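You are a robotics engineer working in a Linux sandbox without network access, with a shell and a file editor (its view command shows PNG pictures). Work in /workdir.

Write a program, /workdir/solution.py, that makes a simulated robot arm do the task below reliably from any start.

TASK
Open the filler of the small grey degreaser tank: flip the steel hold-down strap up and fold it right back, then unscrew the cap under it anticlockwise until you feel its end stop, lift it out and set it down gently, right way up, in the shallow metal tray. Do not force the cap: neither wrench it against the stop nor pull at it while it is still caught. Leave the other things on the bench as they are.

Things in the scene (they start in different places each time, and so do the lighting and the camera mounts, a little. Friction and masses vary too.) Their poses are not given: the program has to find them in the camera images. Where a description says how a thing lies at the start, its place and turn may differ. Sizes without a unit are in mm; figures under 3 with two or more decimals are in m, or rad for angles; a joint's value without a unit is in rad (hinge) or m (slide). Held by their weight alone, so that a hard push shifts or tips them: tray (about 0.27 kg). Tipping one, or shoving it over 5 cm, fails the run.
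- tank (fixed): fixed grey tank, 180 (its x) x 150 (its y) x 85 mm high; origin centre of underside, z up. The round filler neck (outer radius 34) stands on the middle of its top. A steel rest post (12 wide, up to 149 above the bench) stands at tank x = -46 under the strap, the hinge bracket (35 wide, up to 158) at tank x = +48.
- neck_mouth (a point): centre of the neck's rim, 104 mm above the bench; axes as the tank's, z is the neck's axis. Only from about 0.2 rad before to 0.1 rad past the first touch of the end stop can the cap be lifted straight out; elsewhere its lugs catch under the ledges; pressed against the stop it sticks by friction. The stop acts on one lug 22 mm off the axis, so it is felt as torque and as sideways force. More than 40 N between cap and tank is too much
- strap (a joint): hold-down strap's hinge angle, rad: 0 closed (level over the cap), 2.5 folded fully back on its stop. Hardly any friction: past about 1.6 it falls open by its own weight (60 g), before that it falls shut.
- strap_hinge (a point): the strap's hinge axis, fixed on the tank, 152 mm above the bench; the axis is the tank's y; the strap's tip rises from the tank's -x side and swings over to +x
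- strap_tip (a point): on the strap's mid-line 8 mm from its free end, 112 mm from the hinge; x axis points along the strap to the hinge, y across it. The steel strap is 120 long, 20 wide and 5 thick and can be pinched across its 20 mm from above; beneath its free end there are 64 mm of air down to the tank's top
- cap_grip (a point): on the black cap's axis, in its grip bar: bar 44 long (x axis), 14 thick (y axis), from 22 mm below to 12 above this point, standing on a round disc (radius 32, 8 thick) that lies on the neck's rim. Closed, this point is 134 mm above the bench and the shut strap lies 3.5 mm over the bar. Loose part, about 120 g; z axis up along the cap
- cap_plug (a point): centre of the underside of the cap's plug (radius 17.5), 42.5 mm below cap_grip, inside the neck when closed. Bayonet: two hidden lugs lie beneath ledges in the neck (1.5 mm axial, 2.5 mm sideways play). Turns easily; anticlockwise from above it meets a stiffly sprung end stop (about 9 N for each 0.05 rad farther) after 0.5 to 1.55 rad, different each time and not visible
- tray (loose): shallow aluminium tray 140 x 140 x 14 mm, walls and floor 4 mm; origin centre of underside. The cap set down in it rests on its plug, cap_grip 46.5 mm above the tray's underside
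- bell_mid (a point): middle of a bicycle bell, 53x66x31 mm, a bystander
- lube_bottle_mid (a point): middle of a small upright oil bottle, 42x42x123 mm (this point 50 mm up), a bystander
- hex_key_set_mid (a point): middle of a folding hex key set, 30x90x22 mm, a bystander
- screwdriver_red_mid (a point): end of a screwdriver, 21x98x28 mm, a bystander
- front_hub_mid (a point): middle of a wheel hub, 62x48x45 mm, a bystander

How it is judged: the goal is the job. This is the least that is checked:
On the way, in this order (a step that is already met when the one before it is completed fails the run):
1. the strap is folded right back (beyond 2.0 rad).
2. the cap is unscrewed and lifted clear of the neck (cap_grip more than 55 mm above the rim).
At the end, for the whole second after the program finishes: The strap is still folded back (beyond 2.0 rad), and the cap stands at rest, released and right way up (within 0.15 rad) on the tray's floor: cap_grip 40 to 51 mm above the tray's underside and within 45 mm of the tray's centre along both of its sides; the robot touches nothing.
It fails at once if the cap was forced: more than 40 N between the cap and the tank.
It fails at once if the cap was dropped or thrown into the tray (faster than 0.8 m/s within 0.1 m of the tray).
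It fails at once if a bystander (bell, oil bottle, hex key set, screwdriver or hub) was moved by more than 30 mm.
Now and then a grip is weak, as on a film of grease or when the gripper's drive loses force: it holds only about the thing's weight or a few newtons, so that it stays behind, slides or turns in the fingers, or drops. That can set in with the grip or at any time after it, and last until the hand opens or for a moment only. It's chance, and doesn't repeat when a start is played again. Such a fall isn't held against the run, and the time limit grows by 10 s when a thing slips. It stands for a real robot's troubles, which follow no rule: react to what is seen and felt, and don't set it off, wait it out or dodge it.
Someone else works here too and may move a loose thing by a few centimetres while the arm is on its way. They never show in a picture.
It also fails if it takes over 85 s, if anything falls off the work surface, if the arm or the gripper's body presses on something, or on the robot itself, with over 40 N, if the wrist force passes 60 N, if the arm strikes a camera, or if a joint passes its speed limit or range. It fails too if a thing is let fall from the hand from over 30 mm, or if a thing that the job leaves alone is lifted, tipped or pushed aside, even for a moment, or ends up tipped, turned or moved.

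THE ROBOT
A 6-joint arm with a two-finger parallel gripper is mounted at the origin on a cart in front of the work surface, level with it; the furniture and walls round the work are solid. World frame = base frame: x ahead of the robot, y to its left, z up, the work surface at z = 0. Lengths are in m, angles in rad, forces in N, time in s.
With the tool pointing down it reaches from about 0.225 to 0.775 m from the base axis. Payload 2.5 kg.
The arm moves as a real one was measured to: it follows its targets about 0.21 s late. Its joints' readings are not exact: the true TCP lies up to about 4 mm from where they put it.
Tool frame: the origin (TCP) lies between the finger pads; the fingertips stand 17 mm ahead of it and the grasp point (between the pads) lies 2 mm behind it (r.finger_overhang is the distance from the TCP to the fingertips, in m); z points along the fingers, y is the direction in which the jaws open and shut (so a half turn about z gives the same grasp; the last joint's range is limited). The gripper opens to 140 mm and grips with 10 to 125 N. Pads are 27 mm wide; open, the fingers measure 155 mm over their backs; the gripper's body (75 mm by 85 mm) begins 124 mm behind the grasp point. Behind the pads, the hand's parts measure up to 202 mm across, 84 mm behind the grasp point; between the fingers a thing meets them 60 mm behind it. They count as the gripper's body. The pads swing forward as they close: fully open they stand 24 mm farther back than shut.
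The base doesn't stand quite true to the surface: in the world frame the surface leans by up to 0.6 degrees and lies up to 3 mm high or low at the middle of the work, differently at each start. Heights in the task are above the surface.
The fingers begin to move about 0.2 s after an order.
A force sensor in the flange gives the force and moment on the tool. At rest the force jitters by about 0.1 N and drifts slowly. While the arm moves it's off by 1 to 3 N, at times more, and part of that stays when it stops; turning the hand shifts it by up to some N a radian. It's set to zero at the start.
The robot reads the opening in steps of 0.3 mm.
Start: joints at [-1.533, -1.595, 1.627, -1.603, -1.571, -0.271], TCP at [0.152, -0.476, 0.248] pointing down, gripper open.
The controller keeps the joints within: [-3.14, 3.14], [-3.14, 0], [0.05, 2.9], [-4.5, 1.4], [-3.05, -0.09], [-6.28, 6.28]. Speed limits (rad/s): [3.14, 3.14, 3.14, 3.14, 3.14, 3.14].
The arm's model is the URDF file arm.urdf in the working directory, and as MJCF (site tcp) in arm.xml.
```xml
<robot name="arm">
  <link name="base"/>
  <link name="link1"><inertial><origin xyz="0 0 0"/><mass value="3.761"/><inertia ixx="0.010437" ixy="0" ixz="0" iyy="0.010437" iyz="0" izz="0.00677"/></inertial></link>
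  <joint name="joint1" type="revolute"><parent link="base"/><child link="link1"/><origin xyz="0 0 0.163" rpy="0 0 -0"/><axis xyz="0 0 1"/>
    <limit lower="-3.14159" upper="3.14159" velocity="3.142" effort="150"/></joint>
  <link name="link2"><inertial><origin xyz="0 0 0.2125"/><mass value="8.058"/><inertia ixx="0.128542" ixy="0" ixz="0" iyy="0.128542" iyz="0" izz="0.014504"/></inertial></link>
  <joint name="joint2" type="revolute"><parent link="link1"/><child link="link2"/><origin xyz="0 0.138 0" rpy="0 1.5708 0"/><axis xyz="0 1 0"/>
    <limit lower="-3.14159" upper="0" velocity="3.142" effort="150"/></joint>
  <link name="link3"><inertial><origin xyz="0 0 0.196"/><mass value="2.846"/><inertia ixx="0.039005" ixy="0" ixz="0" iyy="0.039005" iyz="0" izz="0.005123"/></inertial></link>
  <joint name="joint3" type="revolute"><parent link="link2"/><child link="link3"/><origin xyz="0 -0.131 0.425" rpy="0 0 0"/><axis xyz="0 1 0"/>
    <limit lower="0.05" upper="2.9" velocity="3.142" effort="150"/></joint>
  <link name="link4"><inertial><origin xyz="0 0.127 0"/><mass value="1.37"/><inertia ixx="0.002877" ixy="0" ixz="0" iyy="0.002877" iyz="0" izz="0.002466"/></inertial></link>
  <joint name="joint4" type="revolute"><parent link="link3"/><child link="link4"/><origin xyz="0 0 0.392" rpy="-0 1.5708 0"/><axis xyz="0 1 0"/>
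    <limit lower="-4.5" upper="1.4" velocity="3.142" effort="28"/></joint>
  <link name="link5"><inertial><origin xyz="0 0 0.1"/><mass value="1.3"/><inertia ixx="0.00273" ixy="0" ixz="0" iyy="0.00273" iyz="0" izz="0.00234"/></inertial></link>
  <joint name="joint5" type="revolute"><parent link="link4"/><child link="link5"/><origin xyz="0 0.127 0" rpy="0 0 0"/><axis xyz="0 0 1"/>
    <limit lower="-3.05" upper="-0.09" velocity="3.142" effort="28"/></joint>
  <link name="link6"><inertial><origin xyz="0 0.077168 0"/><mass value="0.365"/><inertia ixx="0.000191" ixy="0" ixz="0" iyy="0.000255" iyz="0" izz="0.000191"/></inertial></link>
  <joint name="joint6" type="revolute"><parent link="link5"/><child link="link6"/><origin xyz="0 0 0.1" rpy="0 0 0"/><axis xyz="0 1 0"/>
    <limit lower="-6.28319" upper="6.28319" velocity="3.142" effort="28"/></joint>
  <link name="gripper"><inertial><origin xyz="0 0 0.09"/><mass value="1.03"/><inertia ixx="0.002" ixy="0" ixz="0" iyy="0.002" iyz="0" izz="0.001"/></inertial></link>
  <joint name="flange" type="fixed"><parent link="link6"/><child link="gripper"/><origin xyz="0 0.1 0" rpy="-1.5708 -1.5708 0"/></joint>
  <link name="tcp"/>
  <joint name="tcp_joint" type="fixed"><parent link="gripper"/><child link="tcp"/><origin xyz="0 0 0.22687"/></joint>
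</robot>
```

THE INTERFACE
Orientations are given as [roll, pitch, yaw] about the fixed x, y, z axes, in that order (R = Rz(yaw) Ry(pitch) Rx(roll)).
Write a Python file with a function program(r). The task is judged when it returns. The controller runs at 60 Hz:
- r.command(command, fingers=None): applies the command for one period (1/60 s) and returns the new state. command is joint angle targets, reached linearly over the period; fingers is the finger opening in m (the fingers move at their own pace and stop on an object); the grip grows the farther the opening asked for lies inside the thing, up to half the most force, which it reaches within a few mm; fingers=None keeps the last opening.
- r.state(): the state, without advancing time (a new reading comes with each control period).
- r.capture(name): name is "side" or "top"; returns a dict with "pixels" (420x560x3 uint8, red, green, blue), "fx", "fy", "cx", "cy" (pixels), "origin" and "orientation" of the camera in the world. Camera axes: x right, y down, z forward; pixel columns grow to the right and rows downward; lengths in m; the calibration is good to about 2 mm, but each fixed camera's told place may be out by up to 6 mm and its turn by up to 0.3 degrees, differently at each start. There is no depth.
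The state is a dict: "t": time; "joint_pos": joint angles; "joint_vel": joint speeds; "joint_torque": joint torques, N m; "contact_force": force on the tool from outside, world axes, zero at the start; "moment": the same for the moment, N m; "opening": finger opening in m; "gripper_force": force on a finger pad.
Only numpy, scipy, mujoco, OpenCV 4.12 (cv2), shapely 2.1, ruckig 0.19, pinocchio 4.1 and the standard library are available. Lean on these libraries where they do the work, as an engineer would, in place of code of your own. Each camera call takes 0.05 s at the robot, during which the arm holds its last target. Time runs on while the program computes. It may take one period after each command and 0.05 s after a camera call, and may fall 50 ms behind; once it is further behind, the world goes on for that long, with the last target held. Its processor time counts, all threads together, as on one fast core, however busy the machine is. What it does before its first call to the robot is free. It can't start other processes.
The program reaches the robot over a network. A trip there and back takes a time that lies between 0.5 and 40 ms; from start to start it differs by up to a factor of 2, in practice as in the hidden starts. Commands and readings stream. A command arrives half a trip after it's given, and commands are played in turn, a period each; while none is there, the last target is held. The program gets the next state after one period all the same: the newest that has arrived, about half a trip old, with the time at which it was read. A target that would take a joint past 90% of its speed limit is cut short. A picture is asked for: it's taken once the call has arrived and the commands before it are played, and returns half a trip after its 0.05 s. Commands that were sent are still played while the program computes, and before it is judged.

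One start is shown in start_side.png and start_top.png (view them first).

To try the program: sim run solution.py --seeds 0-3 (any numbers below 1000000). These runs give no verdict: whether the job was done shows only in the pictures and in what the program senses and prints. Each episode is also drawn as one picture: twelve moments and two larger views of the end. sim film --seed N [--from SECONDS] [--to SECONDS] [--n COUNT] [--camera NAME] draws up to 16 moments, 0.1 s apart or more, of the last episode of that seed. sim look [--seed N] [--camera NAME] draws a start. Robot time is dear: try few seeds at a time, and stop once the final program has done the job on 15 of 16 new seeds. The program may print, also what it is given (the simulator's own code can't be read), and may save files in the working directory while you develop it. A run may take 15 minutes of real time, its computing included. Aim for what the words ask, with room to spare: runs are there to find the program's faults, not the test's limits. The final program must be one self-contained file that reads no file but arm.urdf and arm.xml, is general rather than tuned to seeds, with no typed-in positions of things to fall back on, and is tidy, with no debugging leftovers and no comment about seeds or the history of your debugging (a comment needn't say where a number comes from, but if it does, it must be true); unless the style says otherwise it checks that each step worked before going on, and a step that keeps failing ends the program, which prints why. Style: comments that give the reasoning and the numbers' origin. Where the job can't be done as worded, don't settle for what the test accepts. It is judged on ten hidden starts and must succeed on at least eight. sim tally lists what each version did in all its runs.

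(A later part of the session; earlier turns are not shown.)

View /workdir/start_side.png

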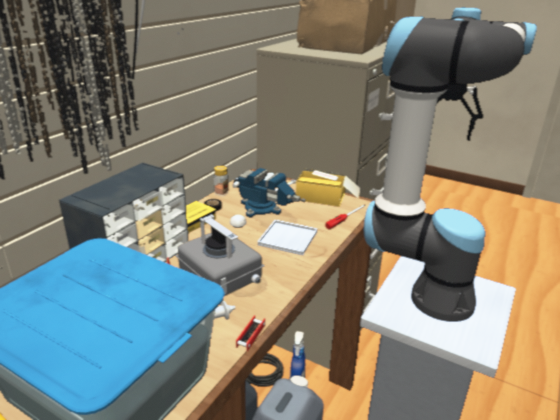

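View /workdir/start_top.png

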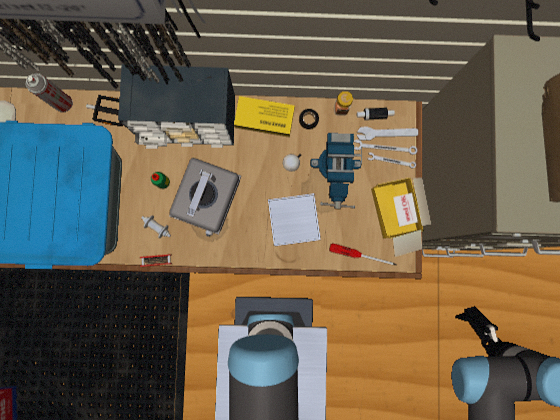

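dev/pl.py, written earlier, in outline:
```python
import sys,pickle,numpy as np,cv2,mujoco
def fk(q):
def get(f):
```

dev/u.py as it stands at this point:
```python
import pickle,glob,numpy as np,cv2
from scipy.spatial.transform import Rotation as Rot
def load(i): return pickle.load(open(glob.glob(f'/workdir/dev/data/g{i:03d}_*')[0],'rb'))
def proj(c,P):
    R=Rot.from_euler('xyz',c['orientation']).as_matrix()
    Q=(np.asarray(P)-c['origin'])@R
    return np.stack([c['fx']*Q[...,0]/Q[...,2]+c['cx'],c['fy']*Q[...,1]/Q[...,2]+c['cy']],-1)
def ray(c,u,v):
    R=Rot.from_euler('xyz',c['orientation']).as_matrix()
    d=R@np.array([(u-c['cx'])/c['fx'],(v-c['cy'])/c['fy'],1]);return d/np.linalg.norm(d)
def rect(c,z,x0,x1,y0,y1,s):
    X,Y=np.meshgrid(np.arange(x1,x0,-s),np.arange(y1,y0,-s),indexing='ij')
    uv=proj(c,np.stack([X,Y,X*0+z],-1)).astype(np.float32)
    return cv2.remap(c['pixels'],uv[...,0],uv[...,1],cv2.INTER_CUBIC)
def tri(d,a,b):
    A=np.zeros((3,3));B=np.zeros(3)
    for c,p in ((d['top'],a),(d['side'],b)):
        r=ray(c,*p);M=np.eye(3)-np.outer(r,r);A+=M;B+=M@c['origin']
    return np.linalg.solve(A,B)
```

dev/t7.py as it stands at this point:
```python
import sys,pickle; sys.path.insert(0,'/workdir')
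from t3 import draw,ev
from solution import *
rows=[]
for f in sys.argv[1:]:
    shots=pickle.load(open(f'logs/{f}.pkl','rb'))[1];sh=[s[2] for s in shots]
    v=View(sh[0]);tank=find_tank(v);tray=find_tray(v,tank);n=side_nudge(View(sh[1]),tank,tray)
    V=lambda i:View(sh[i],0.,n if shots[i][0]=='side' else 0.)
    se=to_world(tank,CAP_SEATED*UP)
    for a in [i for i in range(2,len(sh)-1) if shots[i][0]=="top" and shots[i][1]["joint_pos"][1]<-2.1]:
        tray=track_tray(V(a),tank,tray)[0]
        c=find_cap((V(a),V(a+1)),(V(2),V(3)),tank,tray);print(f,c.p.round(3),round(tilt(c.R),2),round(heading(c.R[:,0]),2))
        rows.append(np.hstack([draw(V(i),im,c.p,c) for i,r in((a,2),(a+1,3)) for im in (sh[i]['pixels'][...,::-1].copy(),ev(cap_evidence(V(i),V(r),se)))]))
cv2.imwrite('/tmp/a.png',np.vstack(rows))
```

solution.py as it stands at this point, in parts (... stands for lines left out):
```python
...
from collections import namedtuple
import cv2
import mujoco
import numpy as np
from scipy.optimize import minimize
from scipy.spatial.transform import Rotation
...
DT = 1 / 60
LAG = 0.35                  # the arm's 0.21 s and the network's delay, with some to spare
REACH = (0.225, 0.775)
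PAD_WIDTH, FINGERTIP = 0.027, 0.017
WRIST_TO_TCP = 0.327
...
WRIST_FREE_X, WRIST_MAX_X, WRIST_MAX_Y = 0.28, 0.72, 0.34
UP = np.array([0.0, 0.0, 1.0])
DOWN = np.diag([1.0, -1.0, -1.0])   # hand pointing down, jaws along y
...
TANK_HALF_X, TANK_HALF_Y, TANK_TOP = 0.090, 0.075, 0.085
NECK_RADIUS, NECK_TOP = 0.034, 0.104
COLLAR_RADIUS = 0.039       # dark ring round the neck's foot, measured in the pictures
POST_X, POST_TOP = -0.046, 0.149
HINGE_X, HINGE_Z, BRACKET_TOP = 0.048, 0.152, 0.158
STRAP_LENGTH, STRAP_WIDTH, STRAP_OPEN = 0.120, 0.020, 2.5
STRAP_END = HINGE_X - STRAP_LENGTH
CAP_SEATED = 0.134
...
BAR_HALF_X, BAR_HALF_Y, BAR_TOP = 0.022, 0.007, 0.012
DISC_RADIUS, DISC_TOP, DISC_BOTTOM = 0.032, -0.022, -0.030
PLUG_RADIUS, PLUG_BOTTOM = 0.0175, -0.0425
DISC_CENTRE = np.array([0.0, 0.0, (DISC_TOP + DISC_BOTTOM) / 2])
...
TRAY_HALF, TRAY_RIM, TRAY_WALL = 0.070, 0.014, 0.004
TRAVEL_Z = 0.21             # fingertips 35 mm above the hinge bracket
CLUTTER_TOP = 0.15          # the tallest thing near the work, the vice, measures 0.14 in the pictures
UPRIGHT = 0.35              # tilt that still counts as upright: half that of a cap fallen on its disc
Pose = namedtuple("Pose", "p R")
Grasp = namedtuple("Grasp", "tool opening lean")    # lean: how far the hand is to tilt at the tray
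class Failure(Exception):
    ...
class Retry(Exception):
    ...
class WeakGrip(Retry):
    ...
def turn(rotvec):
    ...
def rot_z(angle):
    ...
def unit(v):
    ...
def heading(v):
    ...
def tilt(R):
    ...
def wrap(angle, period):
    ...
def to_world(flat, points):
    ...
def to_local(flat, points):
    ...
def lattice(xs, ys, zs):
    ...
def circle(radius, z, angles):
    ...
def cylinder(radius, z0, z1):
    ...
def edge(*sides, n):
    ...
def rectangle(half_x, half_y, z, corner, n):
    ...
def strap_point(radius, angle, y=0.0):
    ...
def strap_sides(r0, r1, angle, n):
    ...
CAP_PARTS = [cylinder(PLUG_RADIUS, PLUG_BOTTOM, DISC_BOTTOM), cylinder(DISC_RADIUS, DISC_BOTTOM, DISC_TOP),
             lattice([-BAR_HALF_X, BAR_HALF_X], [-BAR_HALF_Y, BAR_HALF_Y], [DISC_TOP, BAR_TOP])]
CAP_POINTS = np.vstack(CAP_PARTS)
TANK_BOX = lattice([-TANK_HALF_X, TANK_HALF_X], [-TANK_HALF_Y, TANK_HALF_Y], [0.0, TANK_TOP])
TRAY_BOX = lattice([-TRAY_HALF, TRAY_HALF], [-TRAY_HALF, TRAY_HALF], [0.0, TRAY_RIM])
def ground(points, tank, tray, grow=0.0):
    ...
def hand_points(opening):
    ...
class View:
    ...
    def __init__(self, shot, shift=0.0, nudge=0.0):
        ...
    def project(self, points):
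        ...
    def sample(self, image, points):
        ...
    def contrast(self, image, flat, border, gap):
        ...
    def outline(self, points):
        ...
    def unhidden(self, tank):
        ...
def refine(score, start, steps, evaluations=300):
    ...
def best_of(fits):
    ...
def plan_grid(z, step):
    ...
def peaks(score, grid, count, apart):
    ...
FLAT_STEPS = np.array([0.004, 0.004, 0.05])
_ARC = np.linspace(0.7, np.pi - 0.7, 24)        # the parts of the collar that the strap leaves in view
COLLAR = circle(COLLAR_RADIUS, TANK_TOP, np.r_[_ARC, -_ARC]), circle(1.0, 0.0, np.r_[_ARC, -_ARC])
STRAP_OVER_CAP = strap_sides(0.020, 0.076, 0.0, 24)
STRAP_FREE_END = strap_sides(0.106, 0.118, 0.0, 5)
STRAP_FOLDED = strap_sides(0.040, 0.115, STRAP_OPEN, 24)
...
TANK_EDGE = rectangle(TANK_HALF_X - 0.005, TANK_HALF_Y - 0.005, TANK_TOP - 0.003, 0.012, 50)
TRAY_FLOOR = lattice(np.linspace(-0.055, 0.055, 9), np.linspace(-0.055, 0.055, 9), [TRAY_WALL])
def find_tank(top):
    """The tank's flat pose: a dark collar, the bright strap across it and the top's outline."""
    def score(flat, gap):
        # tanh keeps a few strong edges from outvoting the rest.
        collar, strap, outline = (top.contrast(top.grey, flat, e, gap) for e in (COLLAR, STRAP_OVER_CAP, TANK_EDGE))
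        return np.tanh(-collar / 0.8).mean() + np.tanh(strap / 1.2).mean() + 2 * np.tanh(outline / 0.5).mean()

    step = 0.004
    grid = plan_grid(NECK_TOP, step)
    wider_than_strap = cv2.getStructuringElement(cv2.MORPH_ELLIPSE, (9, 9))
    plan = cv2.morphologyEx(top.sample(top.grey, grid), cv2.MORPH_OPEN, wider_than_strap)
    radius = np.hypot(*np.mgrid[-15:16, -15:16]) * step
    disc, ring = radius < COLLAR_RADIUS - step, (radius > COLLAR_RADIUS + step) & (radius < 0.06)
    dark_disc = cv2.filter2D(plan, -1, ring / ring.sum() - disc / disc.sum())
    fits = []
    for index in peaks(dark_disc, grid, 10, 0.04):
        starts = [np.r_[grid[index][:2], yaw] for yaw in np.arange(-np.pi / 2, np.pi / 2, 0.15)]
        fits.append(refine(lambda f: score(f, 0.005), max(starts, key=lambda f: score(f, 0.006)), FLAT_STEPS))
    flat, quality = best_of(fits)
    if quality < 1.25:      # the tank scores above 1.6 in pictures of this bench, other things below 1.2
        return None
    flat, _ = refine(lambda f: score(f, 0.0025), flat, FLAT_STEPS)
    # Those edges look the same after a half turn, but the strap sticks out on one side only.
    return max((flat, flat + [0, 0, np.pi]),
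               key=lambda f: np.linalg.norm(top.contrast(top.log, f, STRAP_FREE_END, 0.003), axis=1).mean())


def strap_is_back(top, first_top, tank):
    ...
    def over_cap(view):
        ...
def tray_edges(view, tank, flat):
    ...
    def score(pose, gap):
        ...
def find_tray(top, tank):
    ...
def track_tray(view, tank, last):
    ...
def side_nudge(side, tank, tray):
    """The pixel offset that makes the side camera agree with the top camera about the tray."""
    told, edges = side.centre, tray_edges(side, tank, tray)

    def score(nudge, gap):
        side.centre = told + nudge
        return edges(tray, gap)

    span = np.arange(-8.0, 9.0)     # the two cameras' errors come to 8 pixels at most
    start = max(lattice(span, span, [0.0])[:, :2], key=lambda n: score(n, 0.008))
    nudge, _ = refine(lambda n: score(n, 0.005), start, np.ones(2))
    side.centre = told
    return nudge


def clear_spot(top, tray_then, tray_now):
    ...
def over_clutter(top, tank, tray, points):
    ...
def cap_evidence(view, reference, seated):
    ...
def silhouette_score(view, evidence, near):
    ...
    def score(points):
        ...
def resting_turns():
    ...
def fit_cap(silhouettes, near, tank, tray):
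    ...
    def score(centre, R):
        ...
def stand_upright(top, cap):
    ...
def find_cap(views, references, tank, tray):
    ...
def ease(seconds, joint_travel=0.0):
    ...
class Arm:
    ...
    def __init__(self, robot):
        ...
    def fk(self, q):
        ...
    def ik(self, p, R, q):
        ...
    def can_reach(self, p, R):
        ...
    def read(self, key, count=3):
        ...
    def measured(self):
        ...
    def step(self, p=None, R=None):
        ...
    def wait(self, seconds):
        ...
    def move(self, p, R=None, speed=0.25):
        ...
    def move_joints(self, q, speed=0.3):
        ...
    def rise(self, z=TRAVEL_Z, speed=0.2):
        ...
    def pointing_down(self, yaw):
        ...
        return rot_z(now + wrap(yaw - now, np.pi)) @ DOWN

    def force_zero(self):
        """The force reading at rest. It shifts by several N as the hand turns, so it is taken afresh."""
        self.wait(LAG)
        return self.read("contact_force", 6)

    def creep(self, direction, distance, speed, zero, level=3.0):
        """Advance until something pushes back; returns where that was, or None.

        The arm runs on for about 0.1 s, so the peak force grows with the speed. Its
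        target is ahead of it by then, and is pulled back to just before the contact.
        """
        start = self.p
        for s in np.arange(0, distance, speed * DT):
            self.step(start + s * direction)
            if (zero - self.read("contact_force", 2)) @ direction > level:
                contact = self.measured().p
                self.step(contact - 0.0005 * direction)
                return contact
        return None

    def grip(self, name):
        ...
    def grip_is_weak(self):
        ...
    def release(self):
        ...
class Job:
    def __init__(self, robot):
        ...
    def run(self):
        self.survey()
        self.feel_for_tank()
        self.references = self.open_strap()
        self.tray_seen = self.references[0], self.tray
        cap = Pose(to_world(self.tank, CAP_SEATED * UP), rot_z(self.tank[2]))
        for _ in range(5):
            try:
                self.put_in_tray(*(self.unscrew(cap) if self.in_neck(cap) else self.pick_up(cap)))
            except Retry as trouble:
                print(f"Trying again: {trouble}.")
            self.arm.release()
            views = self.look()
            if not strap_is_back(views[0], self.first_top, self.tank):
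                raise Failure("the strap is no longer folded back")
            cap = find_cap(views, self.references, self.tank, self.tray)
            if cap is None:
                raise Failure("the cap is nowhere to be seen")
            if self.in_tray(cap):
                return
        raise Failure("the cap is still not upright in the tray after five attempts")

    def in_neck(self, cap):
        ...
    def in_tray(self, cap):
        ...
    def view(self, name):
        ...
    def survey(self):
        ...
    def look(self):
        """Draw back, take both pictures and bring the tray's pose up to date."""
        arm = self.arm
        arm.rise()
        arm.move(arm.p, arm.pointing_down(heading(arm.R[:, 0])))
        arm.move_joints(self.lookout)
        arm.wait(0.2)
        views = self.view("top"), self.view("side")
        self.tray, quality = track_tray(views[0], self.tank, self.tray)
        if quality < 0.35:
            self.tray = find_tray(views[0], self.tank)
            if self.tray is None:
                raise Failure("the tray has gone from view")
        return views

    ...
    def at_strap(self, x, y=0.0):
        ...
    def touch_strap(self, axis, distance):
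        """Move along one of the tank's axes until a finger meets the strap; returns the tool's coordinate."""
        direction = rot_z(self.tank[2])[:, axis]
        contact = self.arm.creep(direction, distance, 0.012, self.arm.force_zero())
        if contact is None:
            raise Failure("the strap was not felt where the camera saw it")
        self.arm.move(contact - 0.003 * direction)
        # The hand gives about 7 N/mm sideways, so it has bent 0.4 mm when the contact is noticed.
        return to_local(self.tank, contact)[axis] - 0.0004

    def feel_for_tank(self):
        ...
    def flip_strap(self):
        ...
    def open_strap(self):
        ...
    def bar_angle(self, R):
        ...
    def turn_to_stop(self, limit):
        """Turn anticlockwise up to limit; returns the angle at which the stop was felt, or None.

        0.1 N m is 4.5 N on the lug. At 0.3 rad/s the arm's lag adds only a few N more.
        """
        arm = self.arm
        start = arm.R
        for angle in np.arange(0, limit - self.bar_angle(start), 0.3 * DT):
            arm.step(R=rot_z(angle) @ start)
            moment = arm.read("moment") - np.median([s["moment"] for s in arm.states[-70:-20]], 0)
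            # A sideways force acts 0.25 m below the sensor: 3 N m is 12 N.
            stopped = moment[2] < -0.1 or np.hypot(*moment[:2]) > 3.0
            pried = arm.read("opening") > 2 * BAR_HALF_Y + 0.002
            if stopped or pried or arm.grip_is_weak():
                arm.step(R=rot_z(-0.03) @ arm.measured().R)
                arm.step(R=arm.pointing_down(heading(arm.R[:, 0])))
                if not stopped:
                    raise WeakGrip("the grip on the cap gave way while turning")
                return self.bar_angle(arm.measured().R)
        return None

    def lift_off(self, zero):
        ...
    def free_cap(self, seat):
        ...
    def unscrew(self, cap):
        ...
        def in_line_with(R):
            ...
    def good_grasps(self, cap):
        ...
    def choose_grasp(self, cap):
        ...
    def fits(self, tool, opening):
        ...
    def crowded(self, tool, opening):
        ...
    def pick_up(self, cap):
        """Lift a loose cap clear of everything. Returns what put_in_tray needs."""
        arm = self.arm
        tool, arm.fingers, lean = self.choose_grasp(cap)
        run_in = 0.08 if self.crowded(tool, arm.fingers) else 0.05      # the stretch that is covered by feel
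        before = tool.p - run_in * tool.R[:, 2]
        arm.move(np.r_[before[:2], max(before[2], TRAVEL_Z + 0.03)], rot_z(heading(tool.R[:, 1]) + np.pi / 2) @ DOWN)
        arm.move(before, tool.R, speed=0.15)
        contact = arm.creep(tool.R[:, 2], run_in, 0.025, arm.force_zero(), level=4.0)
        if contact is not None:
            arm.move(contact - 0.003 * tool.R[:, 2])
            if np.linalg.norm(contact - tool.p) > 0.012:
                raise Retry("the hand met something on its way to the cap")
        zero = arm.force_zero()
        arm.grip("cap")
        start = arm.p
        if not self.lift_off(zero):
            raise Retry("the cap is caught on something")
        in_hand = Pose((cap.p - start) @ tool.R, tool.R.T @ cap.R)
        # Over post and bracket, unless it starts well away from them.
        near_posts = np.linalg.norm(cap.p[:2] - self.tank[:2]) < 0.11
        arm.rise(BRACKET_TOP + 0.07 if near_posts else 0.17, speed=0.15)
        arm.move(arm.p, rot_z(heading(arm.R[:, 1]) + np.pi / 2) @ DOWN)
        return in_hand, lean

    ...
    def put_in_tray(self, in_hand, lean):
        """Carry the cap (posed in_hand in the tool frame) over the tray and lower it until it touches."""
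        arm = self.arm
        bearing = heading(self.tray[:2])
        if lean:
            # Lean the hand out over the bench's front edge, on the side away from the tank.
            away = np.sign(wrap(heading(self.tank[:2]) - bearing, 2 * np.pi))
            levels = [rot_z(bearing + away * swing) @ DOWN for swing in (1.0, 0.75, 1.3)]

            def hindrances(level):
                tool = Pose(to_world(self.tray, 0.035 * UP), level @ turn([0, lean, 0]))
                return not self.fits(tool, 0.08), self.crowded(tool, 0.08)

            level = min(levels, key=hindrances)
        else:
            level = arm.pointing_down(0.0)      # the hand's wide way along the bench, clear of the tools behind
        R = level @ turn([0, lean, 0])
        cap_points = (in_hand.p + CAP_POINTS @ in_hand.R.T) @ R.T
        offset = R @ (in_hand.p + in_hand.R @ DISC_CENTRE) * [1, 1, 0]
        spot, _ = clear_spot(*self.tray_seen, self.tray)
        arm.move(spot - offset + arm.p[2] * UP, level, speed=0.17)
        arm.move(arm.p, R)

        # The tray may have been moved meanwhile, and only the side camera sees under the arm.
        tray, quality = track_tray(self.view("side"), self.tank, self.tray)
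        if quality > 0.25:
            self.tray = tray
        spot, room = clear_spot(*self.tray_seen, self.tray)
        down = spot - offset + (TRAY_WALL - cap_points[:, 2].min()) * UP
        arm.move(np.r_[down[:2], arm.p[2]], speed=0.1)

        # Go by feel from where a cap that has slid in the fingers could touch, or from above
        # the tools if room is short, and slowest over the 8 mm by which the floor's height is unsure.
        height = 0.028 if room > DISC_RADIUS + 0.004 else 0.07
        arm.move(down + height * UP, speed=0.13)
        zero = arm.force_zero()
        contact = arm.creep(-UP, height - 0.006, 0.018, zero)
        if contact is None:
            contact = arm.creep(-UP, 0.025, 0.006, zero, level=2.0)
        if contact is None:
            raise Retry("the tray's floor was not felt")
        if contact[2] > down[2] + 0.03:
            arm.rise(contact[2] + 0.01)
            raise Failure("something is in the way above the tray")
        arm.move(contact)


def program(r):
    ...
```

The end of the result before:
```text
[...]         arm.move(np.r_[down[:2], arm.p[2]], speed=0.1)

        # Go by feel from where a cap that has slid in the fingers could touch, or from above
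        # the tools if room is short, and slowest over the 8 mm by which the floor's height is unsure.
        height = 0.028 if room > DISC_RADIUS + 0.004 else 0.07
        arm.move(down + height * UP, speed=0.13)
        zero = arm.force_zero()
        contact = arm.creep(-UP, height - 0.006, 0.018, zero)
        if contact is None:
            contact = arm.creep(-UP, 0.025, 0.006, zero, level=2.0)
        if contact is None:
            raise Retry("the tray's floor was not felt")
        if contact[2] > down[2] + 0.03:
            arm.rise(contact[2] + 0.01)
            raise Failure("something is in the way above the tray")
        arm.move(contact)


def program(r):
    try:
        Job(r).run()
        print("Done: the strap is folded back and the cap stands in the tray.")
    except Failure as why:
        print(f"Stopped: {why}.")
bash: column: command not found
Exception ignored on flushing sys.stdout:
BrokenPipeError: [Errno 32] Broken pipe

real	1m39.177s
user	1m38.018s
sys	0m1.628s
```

```bash
cd /workdir/dev; python - <<'E'
import glob,numpy as np,os
from pl import get
for f in sorted(glob.glob('logs/*.pkl'),key=os.path.getmtime)[-19:]:
    L=get(f);v=np.r_[np.zeros((1,3)),np.diff(L['cmd'][:,:3],axis=0)]*60;sp=np.linalg.norm(v,axis=1);out=[]
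    for s in (.012,.018):
        k=np.abs(sp-s)<2e-4;idx=np.flatnonzero(k)
        for seg in np.split(idx,np.flatnonzero(np.diff(idx)>3)+1):
            if len(seg)<40: continue
            d=v[seg[5]]/sp[seg[5]];z=L['F'][seg[0]-7:seg[0]-1].mean(0);p=(z-L['F'][seg[0]:seg[-1]-10])@d
            out.append('%s:%.1f'%('z' if s>.015 else 'xy',np.convolve(p,[.5,.5],'valid').max()))
    print(f[5:15],out)
E
```

```bash
cd /workdir; for s in $(seq 500 599); do f=$(sim look --seed $s --camera top | awk '{print $2}'); mv $f dev/look/top_$s.png; done; cd dev; python - <<'E'
import sys; sys.path.insert(0,'/workdir')
import solution as S
from solution import *
from u import load
base=load(0)['top'];base['origin']=np.array([.356,-.003,1.432]);base['orientation']=np.array([-3.04,0.002,-1.58])
bo=S.best_of;Q=[]
def b(f):
    f=list(f);Q.append(sorted([x[1] for x in f])[::-1]);return bo(f)
S.best_of=b;ims=[];T=[]
for s in range(500,600):
    im=cv2.imread(f'look/top_{s}.png');base['pixels']=im[...,::-1].copy();v=View(base);Q.clear()
    tank=find_tank(v);tray=None if tank is None else find_tray(v,tank)
    if tray is None: print(s,'FAIL',Q);continue
    T.append([*tank,*tray,Q[0][0],Q[0][1],Q[1][0],Q[1][1]])
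    cv2.polylines(im,[v.outline(to_world(tray,TRAY_BOX))],True,(0,0,255));a,c=v.project(to_world(tank,[[-.072,0,.154],[.048,0,.154]])).round().astype(int)
    cv2.arrowedLine(im,tuple(a.tolist()),tuple(c.tolist()),(0,255,0),1);ims.append(im[160:285,160:380])
T=np.array(T);print(T.min(0).round(2));print(T.max(0).round(2));print(np.sort(T[:,6])[:5],np.sort(T[:,8])[:5],np.sort(T[:,8]-T[:,9])[:5])
ims+= [ims[0]*0]*(104-len(ims))
cv2.imwrite('/tmp/a.png',np.vstack([np.hstack(ims[i*8:i*8+8]) for i in range(13)]))
E
```

View /tmp/a.png

```text
3486_14351 ['xy:0.9']
3616_14443 ['xy:0.8']
3499_14422 ['xy:1.3']
3672_14486 ['xy:1.2']
3402_14104 ['xy:1.7']
3404_14449 ['xy:1.5']
3662_14399 ['xy:0.7', 'xy:1.3', 'z:0.5']
3432_14478 ['xy:0.8', 'xy:1.1', 'z:0.6']
3244_14343 ['xy:1.0', 'xy:1.3', 'z:0.9']
3789_14387 ['xy:0.8', 'xy:0.9', 'z:0.5']
3555_14385 ['xy:0.9', 'z:1.4']
3245_14383 ['xy:0.9', 'xy:0.9', 'z:0.9']
3813_14520 ['xy:0.3', 'xy:0.7']
3493_14316 ['xy:0.9', 'xy:1.6', 'z:0.8']
3654_14322 ['xy:0.2', 'xy:1.2', 'z:0.6']
3753_14382 ['xy:1.1', 'xy:0.8', 'z:1.1']
3273_14393 ['xy:0.9', 'xy:1.2', 'z:1.0']
3738_14232 ['xy:1.5', 'xy:1.1', 'z:0.6', 'z:0.4']
3429_14121 ['xy:1.3', 'xy:0.9', 'z:0.3', 'z:0.4']
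```

```text
[ 0.42  0.05 -0.35  0.38 -0.19 -0.34  1.33  0.6   0.69  0.05]
[0.58 0.27 0.39 0.58 0.07 0.3  2.83 1.06 0.95 0.8 ]
[1.32685971 1.39441156 1.44128215 1.56364596 1.58501697] [0.68739391 0.68873514 0.69819028 0.70094085 0.70167709] [1.99119108e-04 2.36574876e-03 4.57364429e-01 4.77007984e-01
 4.95575212e-01]
```

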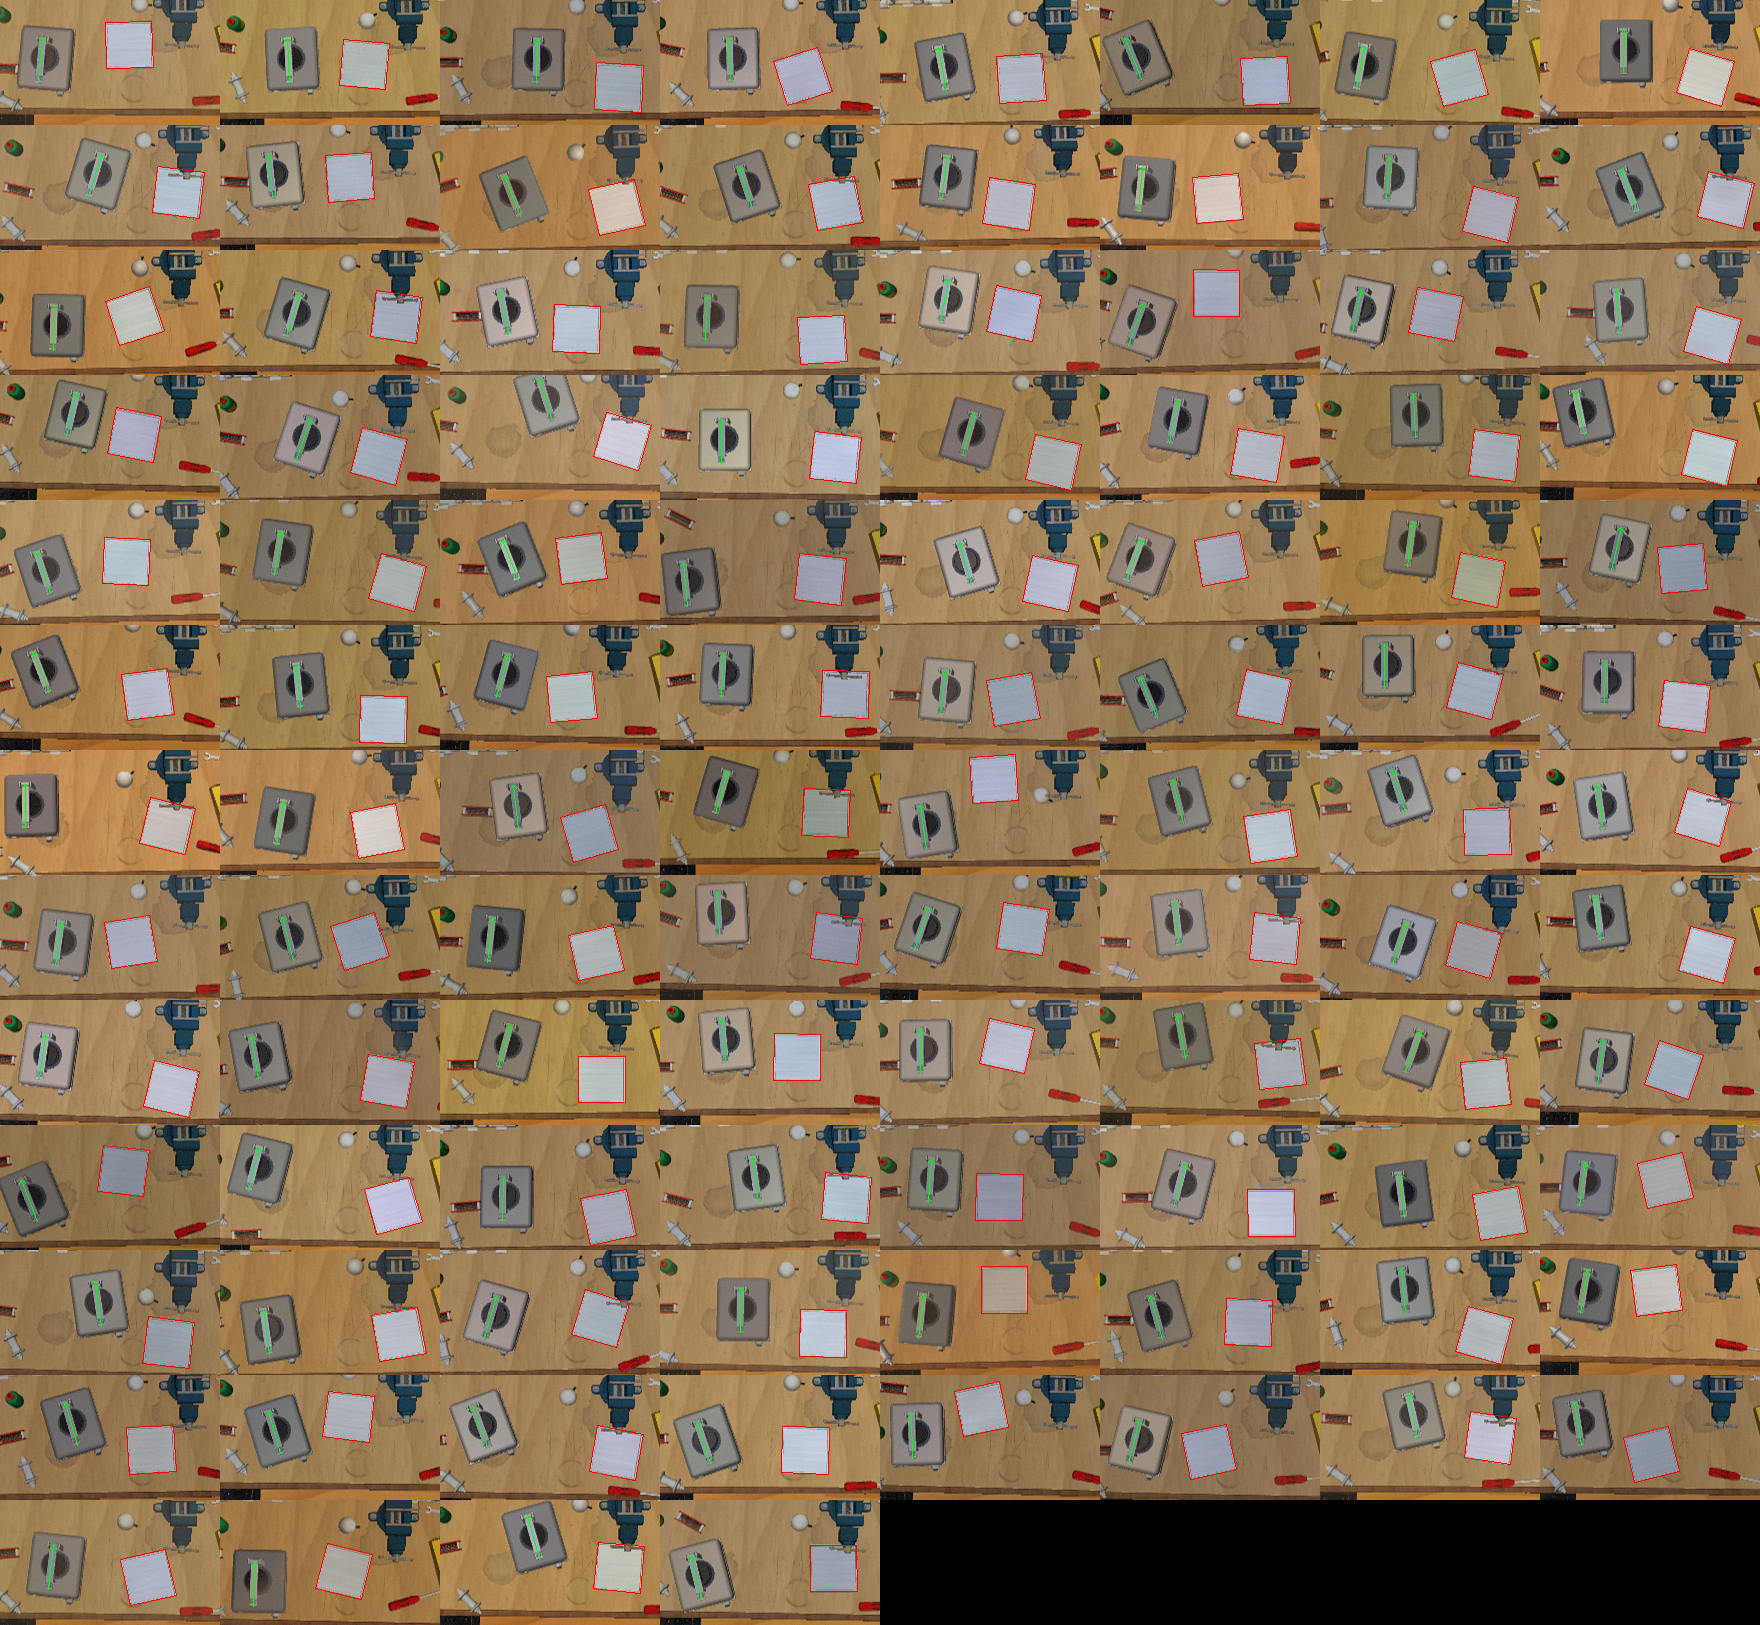

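```bash
cd /workdir; python - <<'E'
s=open('solution.py').read()
def rep(a,b):
    global s
    assert s.count(a)==1,a
    s=s.replace(a,b)
rep("    if quality < 1.25:      # the tank scores above 1.6 in pictures of this bench, other things below 1.2","    if quality < 1.15:      # in pictures of this bench the tank scores 1.3 or more, other things up to 1.15")
rep("    span = np.arange(-8.0, 9.0)     # the two cameras' errors come to 8 pixels at most","    span = np.arange(-10.0, 11.0)       # the two cameras' errors come to about 10 pixels at worst")
rep("zero, level=3.0):","zero, level=3.5):")
rep('''        The arm runs on for about 0.1 s, so''','''        The default level is twice the worst noise measured at creeping speed.
        The arm runs on for about 0.1 s, so''')
rep("zero, level=2.0)","zero, level=2.5)")
rep("arm.force_zero(), level=4.0)","arm.force_zero())")
rep('''        # The hand gives about 7 N/mm sideways, so it has bent 0.4 mm when the contact is noticed.
        return to_local(self.tank, contact)[axis] - 0.0004''','''        # The hand's stiffness sideways measures about 7 N/mm, so by then it has bent 0.5 mm.
        return to_local(self.tank, contact)[axis] - 0.0005''')
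rep('''        for _ in range(5):
            try:
                self.put_in_tray(*(self.unscrew(cap) if self.in_neck(cap) else self.pick_up(cap)))
''','''        for _ in range(5):
            try:
                in_hand, lean = self.unscrew(cap) if self.in_neck(cap) else self.pick_up(cap)
                self.put_in_tray(in_hand, lean)
''')
rep('''        # Go by feel from where a cap that has slid in the fingers could touch, or from above
        # the tools if room is short, and slowest over the 8 mm by which the floor's height is unsure.''','''        # Go by feel from where a cap that has slid in the fingers could touch, or from above
        # the tools if room is short, and slowest from 6 mm above where the floor should be.''')
rep('''        arm.move(np.r_[before[:2], max(before[2], TRAVEL_Z + 0.03)], rot_z(heading(tool.R[:, 1]) + np.pi / 2) @ DOWN)
''','''        arm.move(np.r_[before[:2], max(before[2], TRAVEL_Z + 0.03)], straightened(tool.R))
''')
rep('''        arm.move(arm.p, rot_z(heading(arm.R[:, 1]) + np.pi / 2) @ DOWN)
''','''        arm.move(arm.p, straightened(arm.R))
''')
rep('''        arm.move(arm.p, arm.pointing_down(heading(arm.R[:, 0])))
''','''        arm.move(arm.p, straightened(arm.R))
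''')
rep('''                arm.step(R=rot_z(-0.03) @ arm.measured().R)
                arm.step(R=arm.pointing_down(heading(arm.R[:, 0])))
''','''                arm.step(R=rot_z(-0.03) @ straightened(arm.measured().R))     # cancels the target's lead
''')
rep('''def wrap(''','''def straightened(R):
    """The hand pointing straight down, its jaws in the same direction as in R."""
    return rot_z(heading(R[:, 1]) + np.pi / 2) @ DOWN


def wrap(''')
open('solution.py','w').write(s)
E
(cd dev; python t7.py 3738_14232 3429_14121 3273_14393 3555_14385 3245_14383 3654_14322 > /tmp/o2) & cat solution.py dev/rec.py > dev/x.py; sim run dev/x.py --seeds 526,552; wait; cat /tmp/o2
```

```text
seed 526: ran (44.26 s, 1.33 s of it while the program computed)
  peaks (forces smoothed over 0.04 s; joint_speed as a share of its limit): {'wrist_N': 11.26, 'joint_speed': 0.58}; upsets: ['tray was moved 27 mm at 2.5 s']
  printed:
    Done: the strap is folded back and the cap stands in the tray.
    log /workdir/dev/logs/3546_14257.pkl
seed 552: ran (40.25 s, 1.35 s of it while the program computed)
  peaks (forces smoothed over 0.04 s; joint_speed as a share of its limit): {'wrist_N': 10.52, 'joint_speed': 0.53}
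  printed:
    Done: the strap is folded back and the cap stands in the tray.
    log /workdir/dev/logs/3603_14445.pkl
seed 526 drawn, picture: /workdir/pics/film_53_526.png
seed 552 drawn, picture: /workdir/pics/film_53_552.png
2 run
3738_14232 [0.492 0.139 0.129] 0.0 0.2
3738_14232 [ 0.629 -0.028  0.011] 2.21 1.55
3738_14232 [ 0.407 -0.012  0.015] 2.27 3.12
3738_14232 [ 0.389 -0.078  0.046] 0.0 1.96
3429_14121 [0.488 0.241 0.128] 0.0 0.12
3429_14121 [0.549 0.045 0.011] 2.22 0.56
3429_14121 [ 0.451 -0.028  0.016] 2.24 0.44
3429_14121 [ 0.422 -0.03   0.046] 0.0 2.08
3273_14393 [0.514 0.119 0.131] 0.0 2.8
3273_14393 [ 0.424 -0.091  0.013] 2.18 1.77
3273_14393 [ 0.415 -0.204  0.047] 0.0 2.6
3555_14385 [0.433 0.241 0.13 ] 0.0 3.04
3555_14385 [0.442 0.047 0.016] 2.22 1.2
3555_14385 [0.427 0.021 0.045] 0.0 2.32
3245_14383 [0.49  0.055 0.13 ] 0.0 3.04
3245_14383 [0.491 0.055 0.13 ] 0.0 1.2
3245_14383 [0.491 0.055 0.13 ] 0.0 1.12
3245_14383 [ 0.448 -0.122  0.044] 0.0 3.12
3654_14322 [0.509 0.098 0.134] 0.0 0.4
3654_14322 [0.509 0.098 0.134] 0.0 0.32
3654_14322 [0.509 0.098 0.134] 0.0 0.36
3654_14322 [0.51  0.098 0.135] 0.0 1.4
3654_14322 [ 0.428 -0.165  0.045] 0.0 0.0
```

```bash
cd /workdir; python -m pyflakes solution.py 2>/dev/null; awk 'length>120' solution.py; sim run solution.py --seeds 1000-1007
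```

```text
seed 1000: ran (39.13 s, 1.21 s of it while the program computed)
  peaks (forces smoothed over 0.04 s; joint_speed as a share of its limit): {'wrist_N': 9.81, 'joint_speed': 0.45}; upsets: ['tray was moved 30 mm at 1.7 s']
  printed:
    Done: the strap is folded back and the cap stands in the tray.
seed 1001: ran (40.98 s, 1.23 s of it while the program computed)
  peaks (forces smoothed over 0.04 s; joint_speed as a share of its limit): {'wrist_N': 10.85, 'joint_speed': 0.51}; upsets: ['tray was moved 31 mm at 30.0 s']
  printed:
    Done: the strap is folded back and the cap stands in the tray.
seed 1002: ran (41.45 s, 1.32 s of it while the program computed)
  peaks (forces smoothed over 0.04 s; joint_speed as a share of its limit): {'wrist_N': 9.95, 'joint_speed': 0.5}
  printed:
    Done: the strap is folded back and the cap stands in the tray.
seed 1003: ran (40.53 s, 1.33 s of it while the program computed)
  peaks (forces smoothed over 0.04 s; joint_speed as a share of its limit): {'wrist_N': 9.88, 'joint_speed': 0.48}; upsets: ['tray was moved 34 mm at 1.7 s']
  printed:
    Done: the strap is folded back and the cap stands in the tray.
seed 1004: ran (40.73 s, 1.16 s of it while the program computed)
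  peaks (forces smoothed over 0.04 s; joint_speed as a share of its limit): {'wrist_N': 10.94, 'joint_speed': 0.48}; upsets: ['tray was moved 32 mm at 20.3 s']
  printed:
    Done: the strap is folded back and the cap stands in the tray.
seed 1005: ran (42.29 s, 1.23 s of it while the program computed)
  peaks (forces smoothed over 0.04 s; joint_speed as a share of its limit): {'wrist_N': 9.81, 'joint_speed': 0.49}
  printed:
    Done: the strap is folded back and the cap stands in the tray.
seed 1006: ran (40.58 s, 1.28 s of it while the program computed)
  peaks (forces smoothed over 0.04 s; joint_speed as a share of its limit): {'wrist_N': 9.27, 'joint_speed': 0.48}; upsets: ['tray was moved 27 mm at 29.2 s']
  printed:
    Done: the strap is folded back and the cap stands in the tray.
seed 1007: ran (39.73 s, 1.48 s of it while the program computed)
  peaks (forces smoothed over 0.04 s; joint_speed as a share of its limit): {'wrist_N': 11.04, 'joint_speed': 0.49}; upsets: ['tray was moved 19 mm at 1.9 s']
  printed:
    Done: the strap is folded back and the cap stands in the tray.
seed 1000 drawn, picture: /workdir/pics/film_61_1000.png
seed 1001 drawn, picture: /workdir/pics/film_61_1001.png
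seed 1002 drawn, picture: /workdir/pics/film_61_1002.png
seed 1003 drawn, picture: /workdir/pics/film_61_1003.png
seed 1004 drawn, picture: /workdir/pics/film_61_1004.png
seed 1005 drawn, picture: /workdir/pics/film_61_1005.png
seed 1006 drawn, picture: /workdir/pics/film_61_1006.png
seed 1007 drawn, picture: /workdir/pics/film_61_1007.png
8 run
```

```bash
cd /workdir; sim run solution.py --seeds 1008-1015 | grep -v drawn; python - <<'E'
import cv2,glob,numpy as np
ims=[]
for s in range(1000,1016):
    im=cv2.imread(sorted(glob.glob(f'pics/film_*_{s}.png'))[-1])
    t=np.hstack([im[800:990,180:430],im[820:1010,780:1000]]).copy();cv2.putText(t,str(s),(3,15),0,.5,(255,255,255));ims.append(t)
cv2.imwrite('/tmp/a.png',np.vstack([np.hstack(ims[i*4:i*4+4]) for i in range(4)]))
E
sim tally | tail -8
```

View /tmp/a.png

```text
seed 1008: ran (42.14 s, 1.07 s of it while the program computed)
  peaks (forces smoothed over 0.04 s; joint_speed as a share of its limit): {'wrist_N': 10.85, 'joint_speed': 0.58}; upsets: ['tray was moved 19 mm at 2.5 s']
  printed:
    Done: the strap is folded back and the cap stands in the tray.
seed 1009: ran (39.71 s, 1.65 s of it while the program computed)
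  peaks (forces smoothed over 0.04 s; joint_speed as a share of its limit): {'wrist_N': 10.19, 'joint_speed': 0.53}; upsets: ['tray was moved 32 mm at 19.5 s']
  printed:
    Done: the strap is folded back and the cap stands in the tray.
seed 1010: ran (41.97 s, 1.4 s of it while the program computed)
  peaks (forces smoothed over 0.04 s; joint_speed as a share of its limit): {'wrist_N': 9.96, 'joint_speed': 0.58}
  printed:
    Done: the strap is folded back and the cap stands in the tray.
seed 1011: ran (38.54 s, 1.57 s of it while the program computed)
  peaks (forces smoothed over 0.04 s; joint_speed as a share of its limit): {'wrist_N': 8.75, 'joint_speed': 0.45}; upsets: ['tray was moved 32 mm at 2.3 s']
  printed:
    Done: the strap is folded back and the cap stands in the tray.
seed 1012: ran (43.37 s, 1.18 s of it while the program computed)
  peaks (forces smoothed over 0.04 s; joint_speed as a share of its limit): {'wrist_N': 9.37, 'joint_speed': 0.58}
  printed:
    Done: the strap is folded back and the cap stands in the tray.
seed 1013: ran (41.48 s, 1.37 s of it while the program computed)
  peaks (forces smoothed over 0.04 s; joint_speed as a share of its limit): {'wrist_N': 10.29, 'joint_speed': 0.54}; upsets: ['tray was moved 30 mm at 30.0 s']
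  printed:
    Done: the strap is folded back and the cap stands in the tray.
seed 1014: ran (42.91 s, 1.24 s of it while the program computed)
  peaks (forces smoothed over 0.04 s; joint_speed as a share of its limit): {'wrist_N': 11.38, 'joint_speed': 0.58}
  printed:
    Done: the strap is folded back and the cap stands in the tray.
seed 1015: ran (40.88 s, 1.51 s of it while the program computed)
  peaks (forces smoothed over 0.04 s; joint_speed as a share of its limit): {'wrist_N': 10.05, 'joint_speed': 0.43}; upsets: ['tray was moved 29 mm at 2.0 s']
  printed:
    Done: the strap is folded back and the cap stands in the tray.
8 run
version 12, dev/x_36.py: 1 runs, on seeds 36; peak wrist force 10 N, highest fall 113 mm, largest shift of a thing to be left alone 0 mm
version 13, dev/x_35.py: 1 runs, on seeds 35; peak wrist force 9 N, highest fall 25 mm, largest shift of a thing to be left alone 0 mm
version 14, dev/x_18.py: 1 runs, on seeds 18; peak wrist force 11 N, highest fall 39 mm, largest shift of a thing to be left alone 0 mm
version 15, dev/x_37.py: 1 runs, on seeds 37; peak wrist force 11 N, highest fall 21 mm, largest shift of a thing to be left alone 0 mm
version 16, dev/x_34.py: 1 runs, on seeds 34; peak wrist force 22 N, highest fall 34 mm, largest shift of a thing to be left alone 32 mm
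version 17, dev/x_38.py: 1 runs, on seeds 38; peak wrist force 23 N, highest fall 62 mm, largest shift of a thing to be left alone 0 mm
version 18, dev/x.py: 2 runs, on seeds 526,552; peak wrist force 11 N, highest fall 0 mm, largest shift of a thing to be left alone 0 mm
version 19, solution.py as it stands: 16 runs, on seeds 1000-1015; peak wrist force 11 N, highest fall 0 mm, largest shift of a thing to be left alone 0 mm
```

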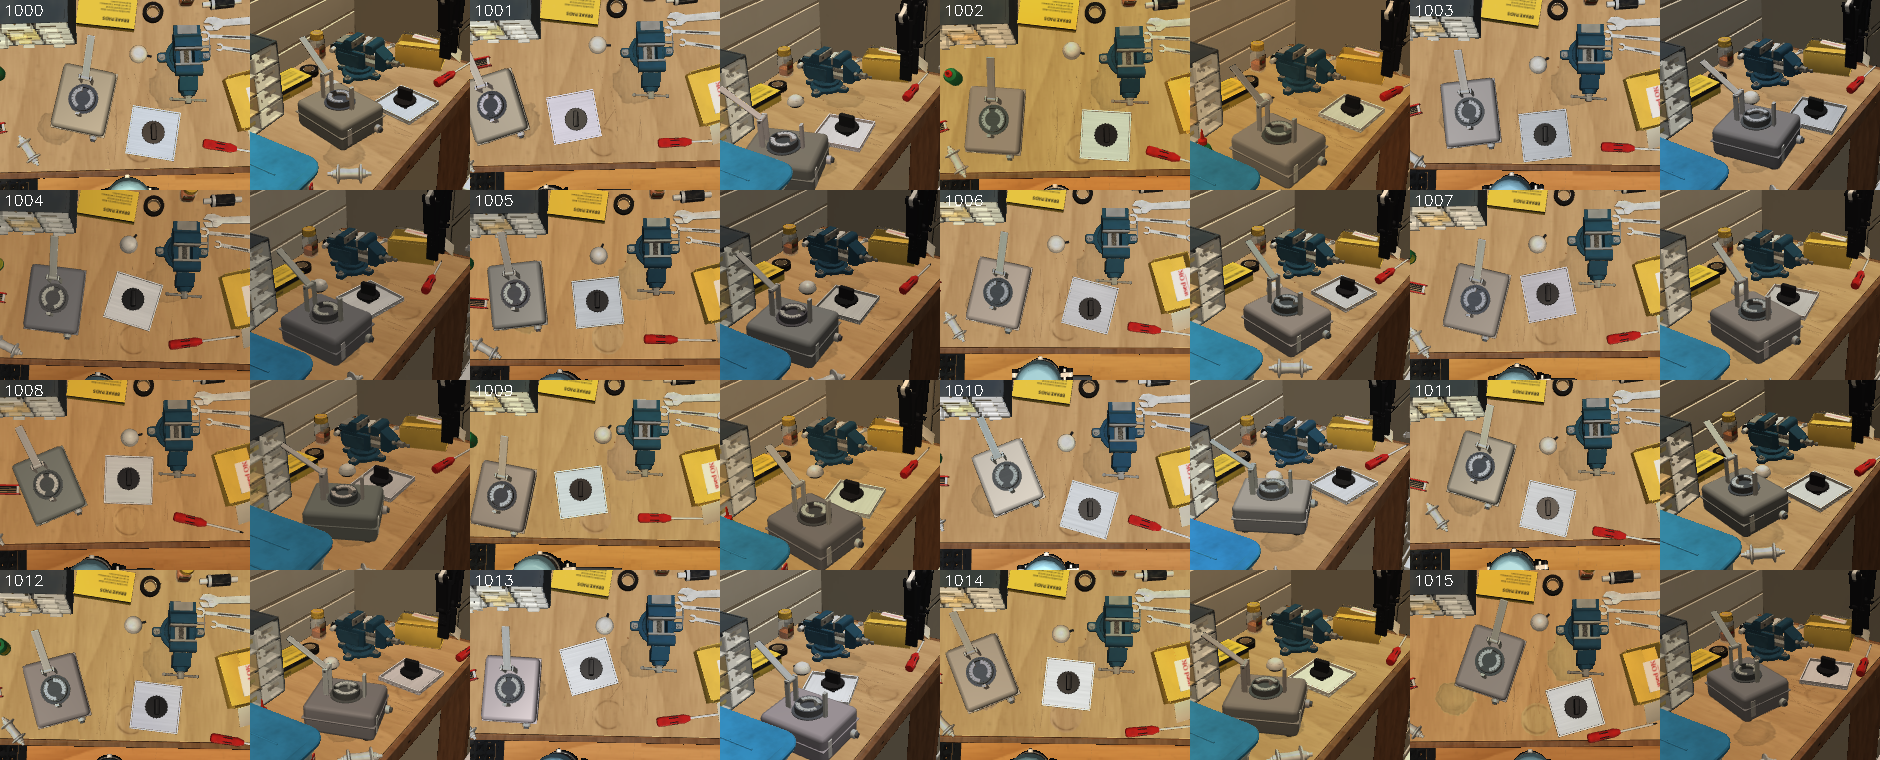

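```bash
cd /workdir; python - <<'E'
from solution import *
class Stub:
    def __init__(s,when):
        s.q=np.array([0.176,-1.63,1.7,-1.64,-1.571,0.176]);s.o=.04;s.when=when;s.weak=s.used=False;s.job=None;s.t=0;s.g=0;s.m=0
    def state(s): return dict(t=s.t,joint_pos=s.q,opening=s.o,gripper_force=s.g,contact_force=np.zeros(3),moment=np.array([0,0,s.m]))
    def command(s,q,f):
        s.q=q;s.t+=DT;P=s.job.arm.fk(q);a=s.job.bar_angle(P.R);held=f<.014
        if held and not s.used and s.when(a,P.p[2]): s.weak=s.used=True
        if not held: s.weak=False
        s.o=max(f,.0135 if s.weak else .0114);s.g=(5 if s.weak else 60)*held;s.m=-max(a-1.0,0)*held
        return s.state()
for name,w in (("turn",lambda a,z:a>.5),("lift",lambda a,z:.143<z<.15)):
    r=Stub(w);j=Job(r);r.job=j;j.tank=np.array([.48,.19,-.2]);j.tray=np.array([.45,-.07,0])
    j.unscrew(Pose(to_world(j.tank,CAP_SEATED*UP),rot_z(-.2)));print(name,round(j.exit_angle,3),j.arm.holding,round(r.t,1),j.arm.p.round(3))
E
rm -rf __pycache__; sim tally
```

```text
Gripping again: the grip on the cap gave way while turning.
turn 0.955 cap 13.1 [0.467 0.125 0.185]
Gripping again: the grip on the cap gave way while lifting.
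lift 0.95 cap 17.0 [0.467 0.125 0.185]
versions 1-7: 41 runs
version 8, dev/x_32.py: 1 runs, on seeds 32; peak wrist force 9 N, highest fall 36 mm, largest shift of a thing to be left alone 0 mm
version 9, dev/x_31.py: 1 runs, on seeds 31; peak wrist force 14 N, highest fall 2 mm, largest shift of a thing to be left alone 0 mm
version 10, dev/x_34.py: 1 runs, on seeds 34; peak wrist force 10 N, highest fall 33 mm, largest shift of a thing to be left alone 24 mm
version 11, dev/x_21.py: 1 runs, on seeds 21; peak wrist force 9 N, highest fall 43 mm, largest shift of a thing to be left alone 0 mm
version 12, dev/x_36.py: 1 runs, on seeds 36; peak wrist force 10 N, highest fall 113 mm, largest shift of a thing to be left alone 0 mm
version 13, dev/x_35.py: 1 runs, on seeds 35; peak wrist force 9 N, highest fall 25 mm, largest shift of a thing to be left alone 0 mm
version 14, dev/x_18.py: 1 runs, on seeds 18; peak wrist force 11 N, highest fall 39 mm, largest shift of a thing to be left alone 0 mm
version 15, dev/x_37.py: 1 runs, on seeds 37; peak wrist force 11 N, highest fall 21 mm, largest shift of a thing to be left alone 0 mm
version 16, dev/x_34.py: 1 runs, on seeds 34; peak wrist force 22 N, highest fall 34 mm, largest shift of a thing to be left alone 32 mm
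version 17, dev/x_38.py: 1 runs, on seeds 38; peak wrist force 23 N, highest fall 62 mm, largest shift of a thing to be left alone 0 mm
version 18, dev/x.py: 2 runs, on seeds 526,552; peak wrist force 11 N, highest fall 0 mm, largest shift of a thing to be left alone 0 mm
version 19, solution.py as it stands: 16 runs, on seeds 1000-1015; peak wrist force 11 N, highest fall 0 mm, largest shift of a thing to be left alone 0 mm
```

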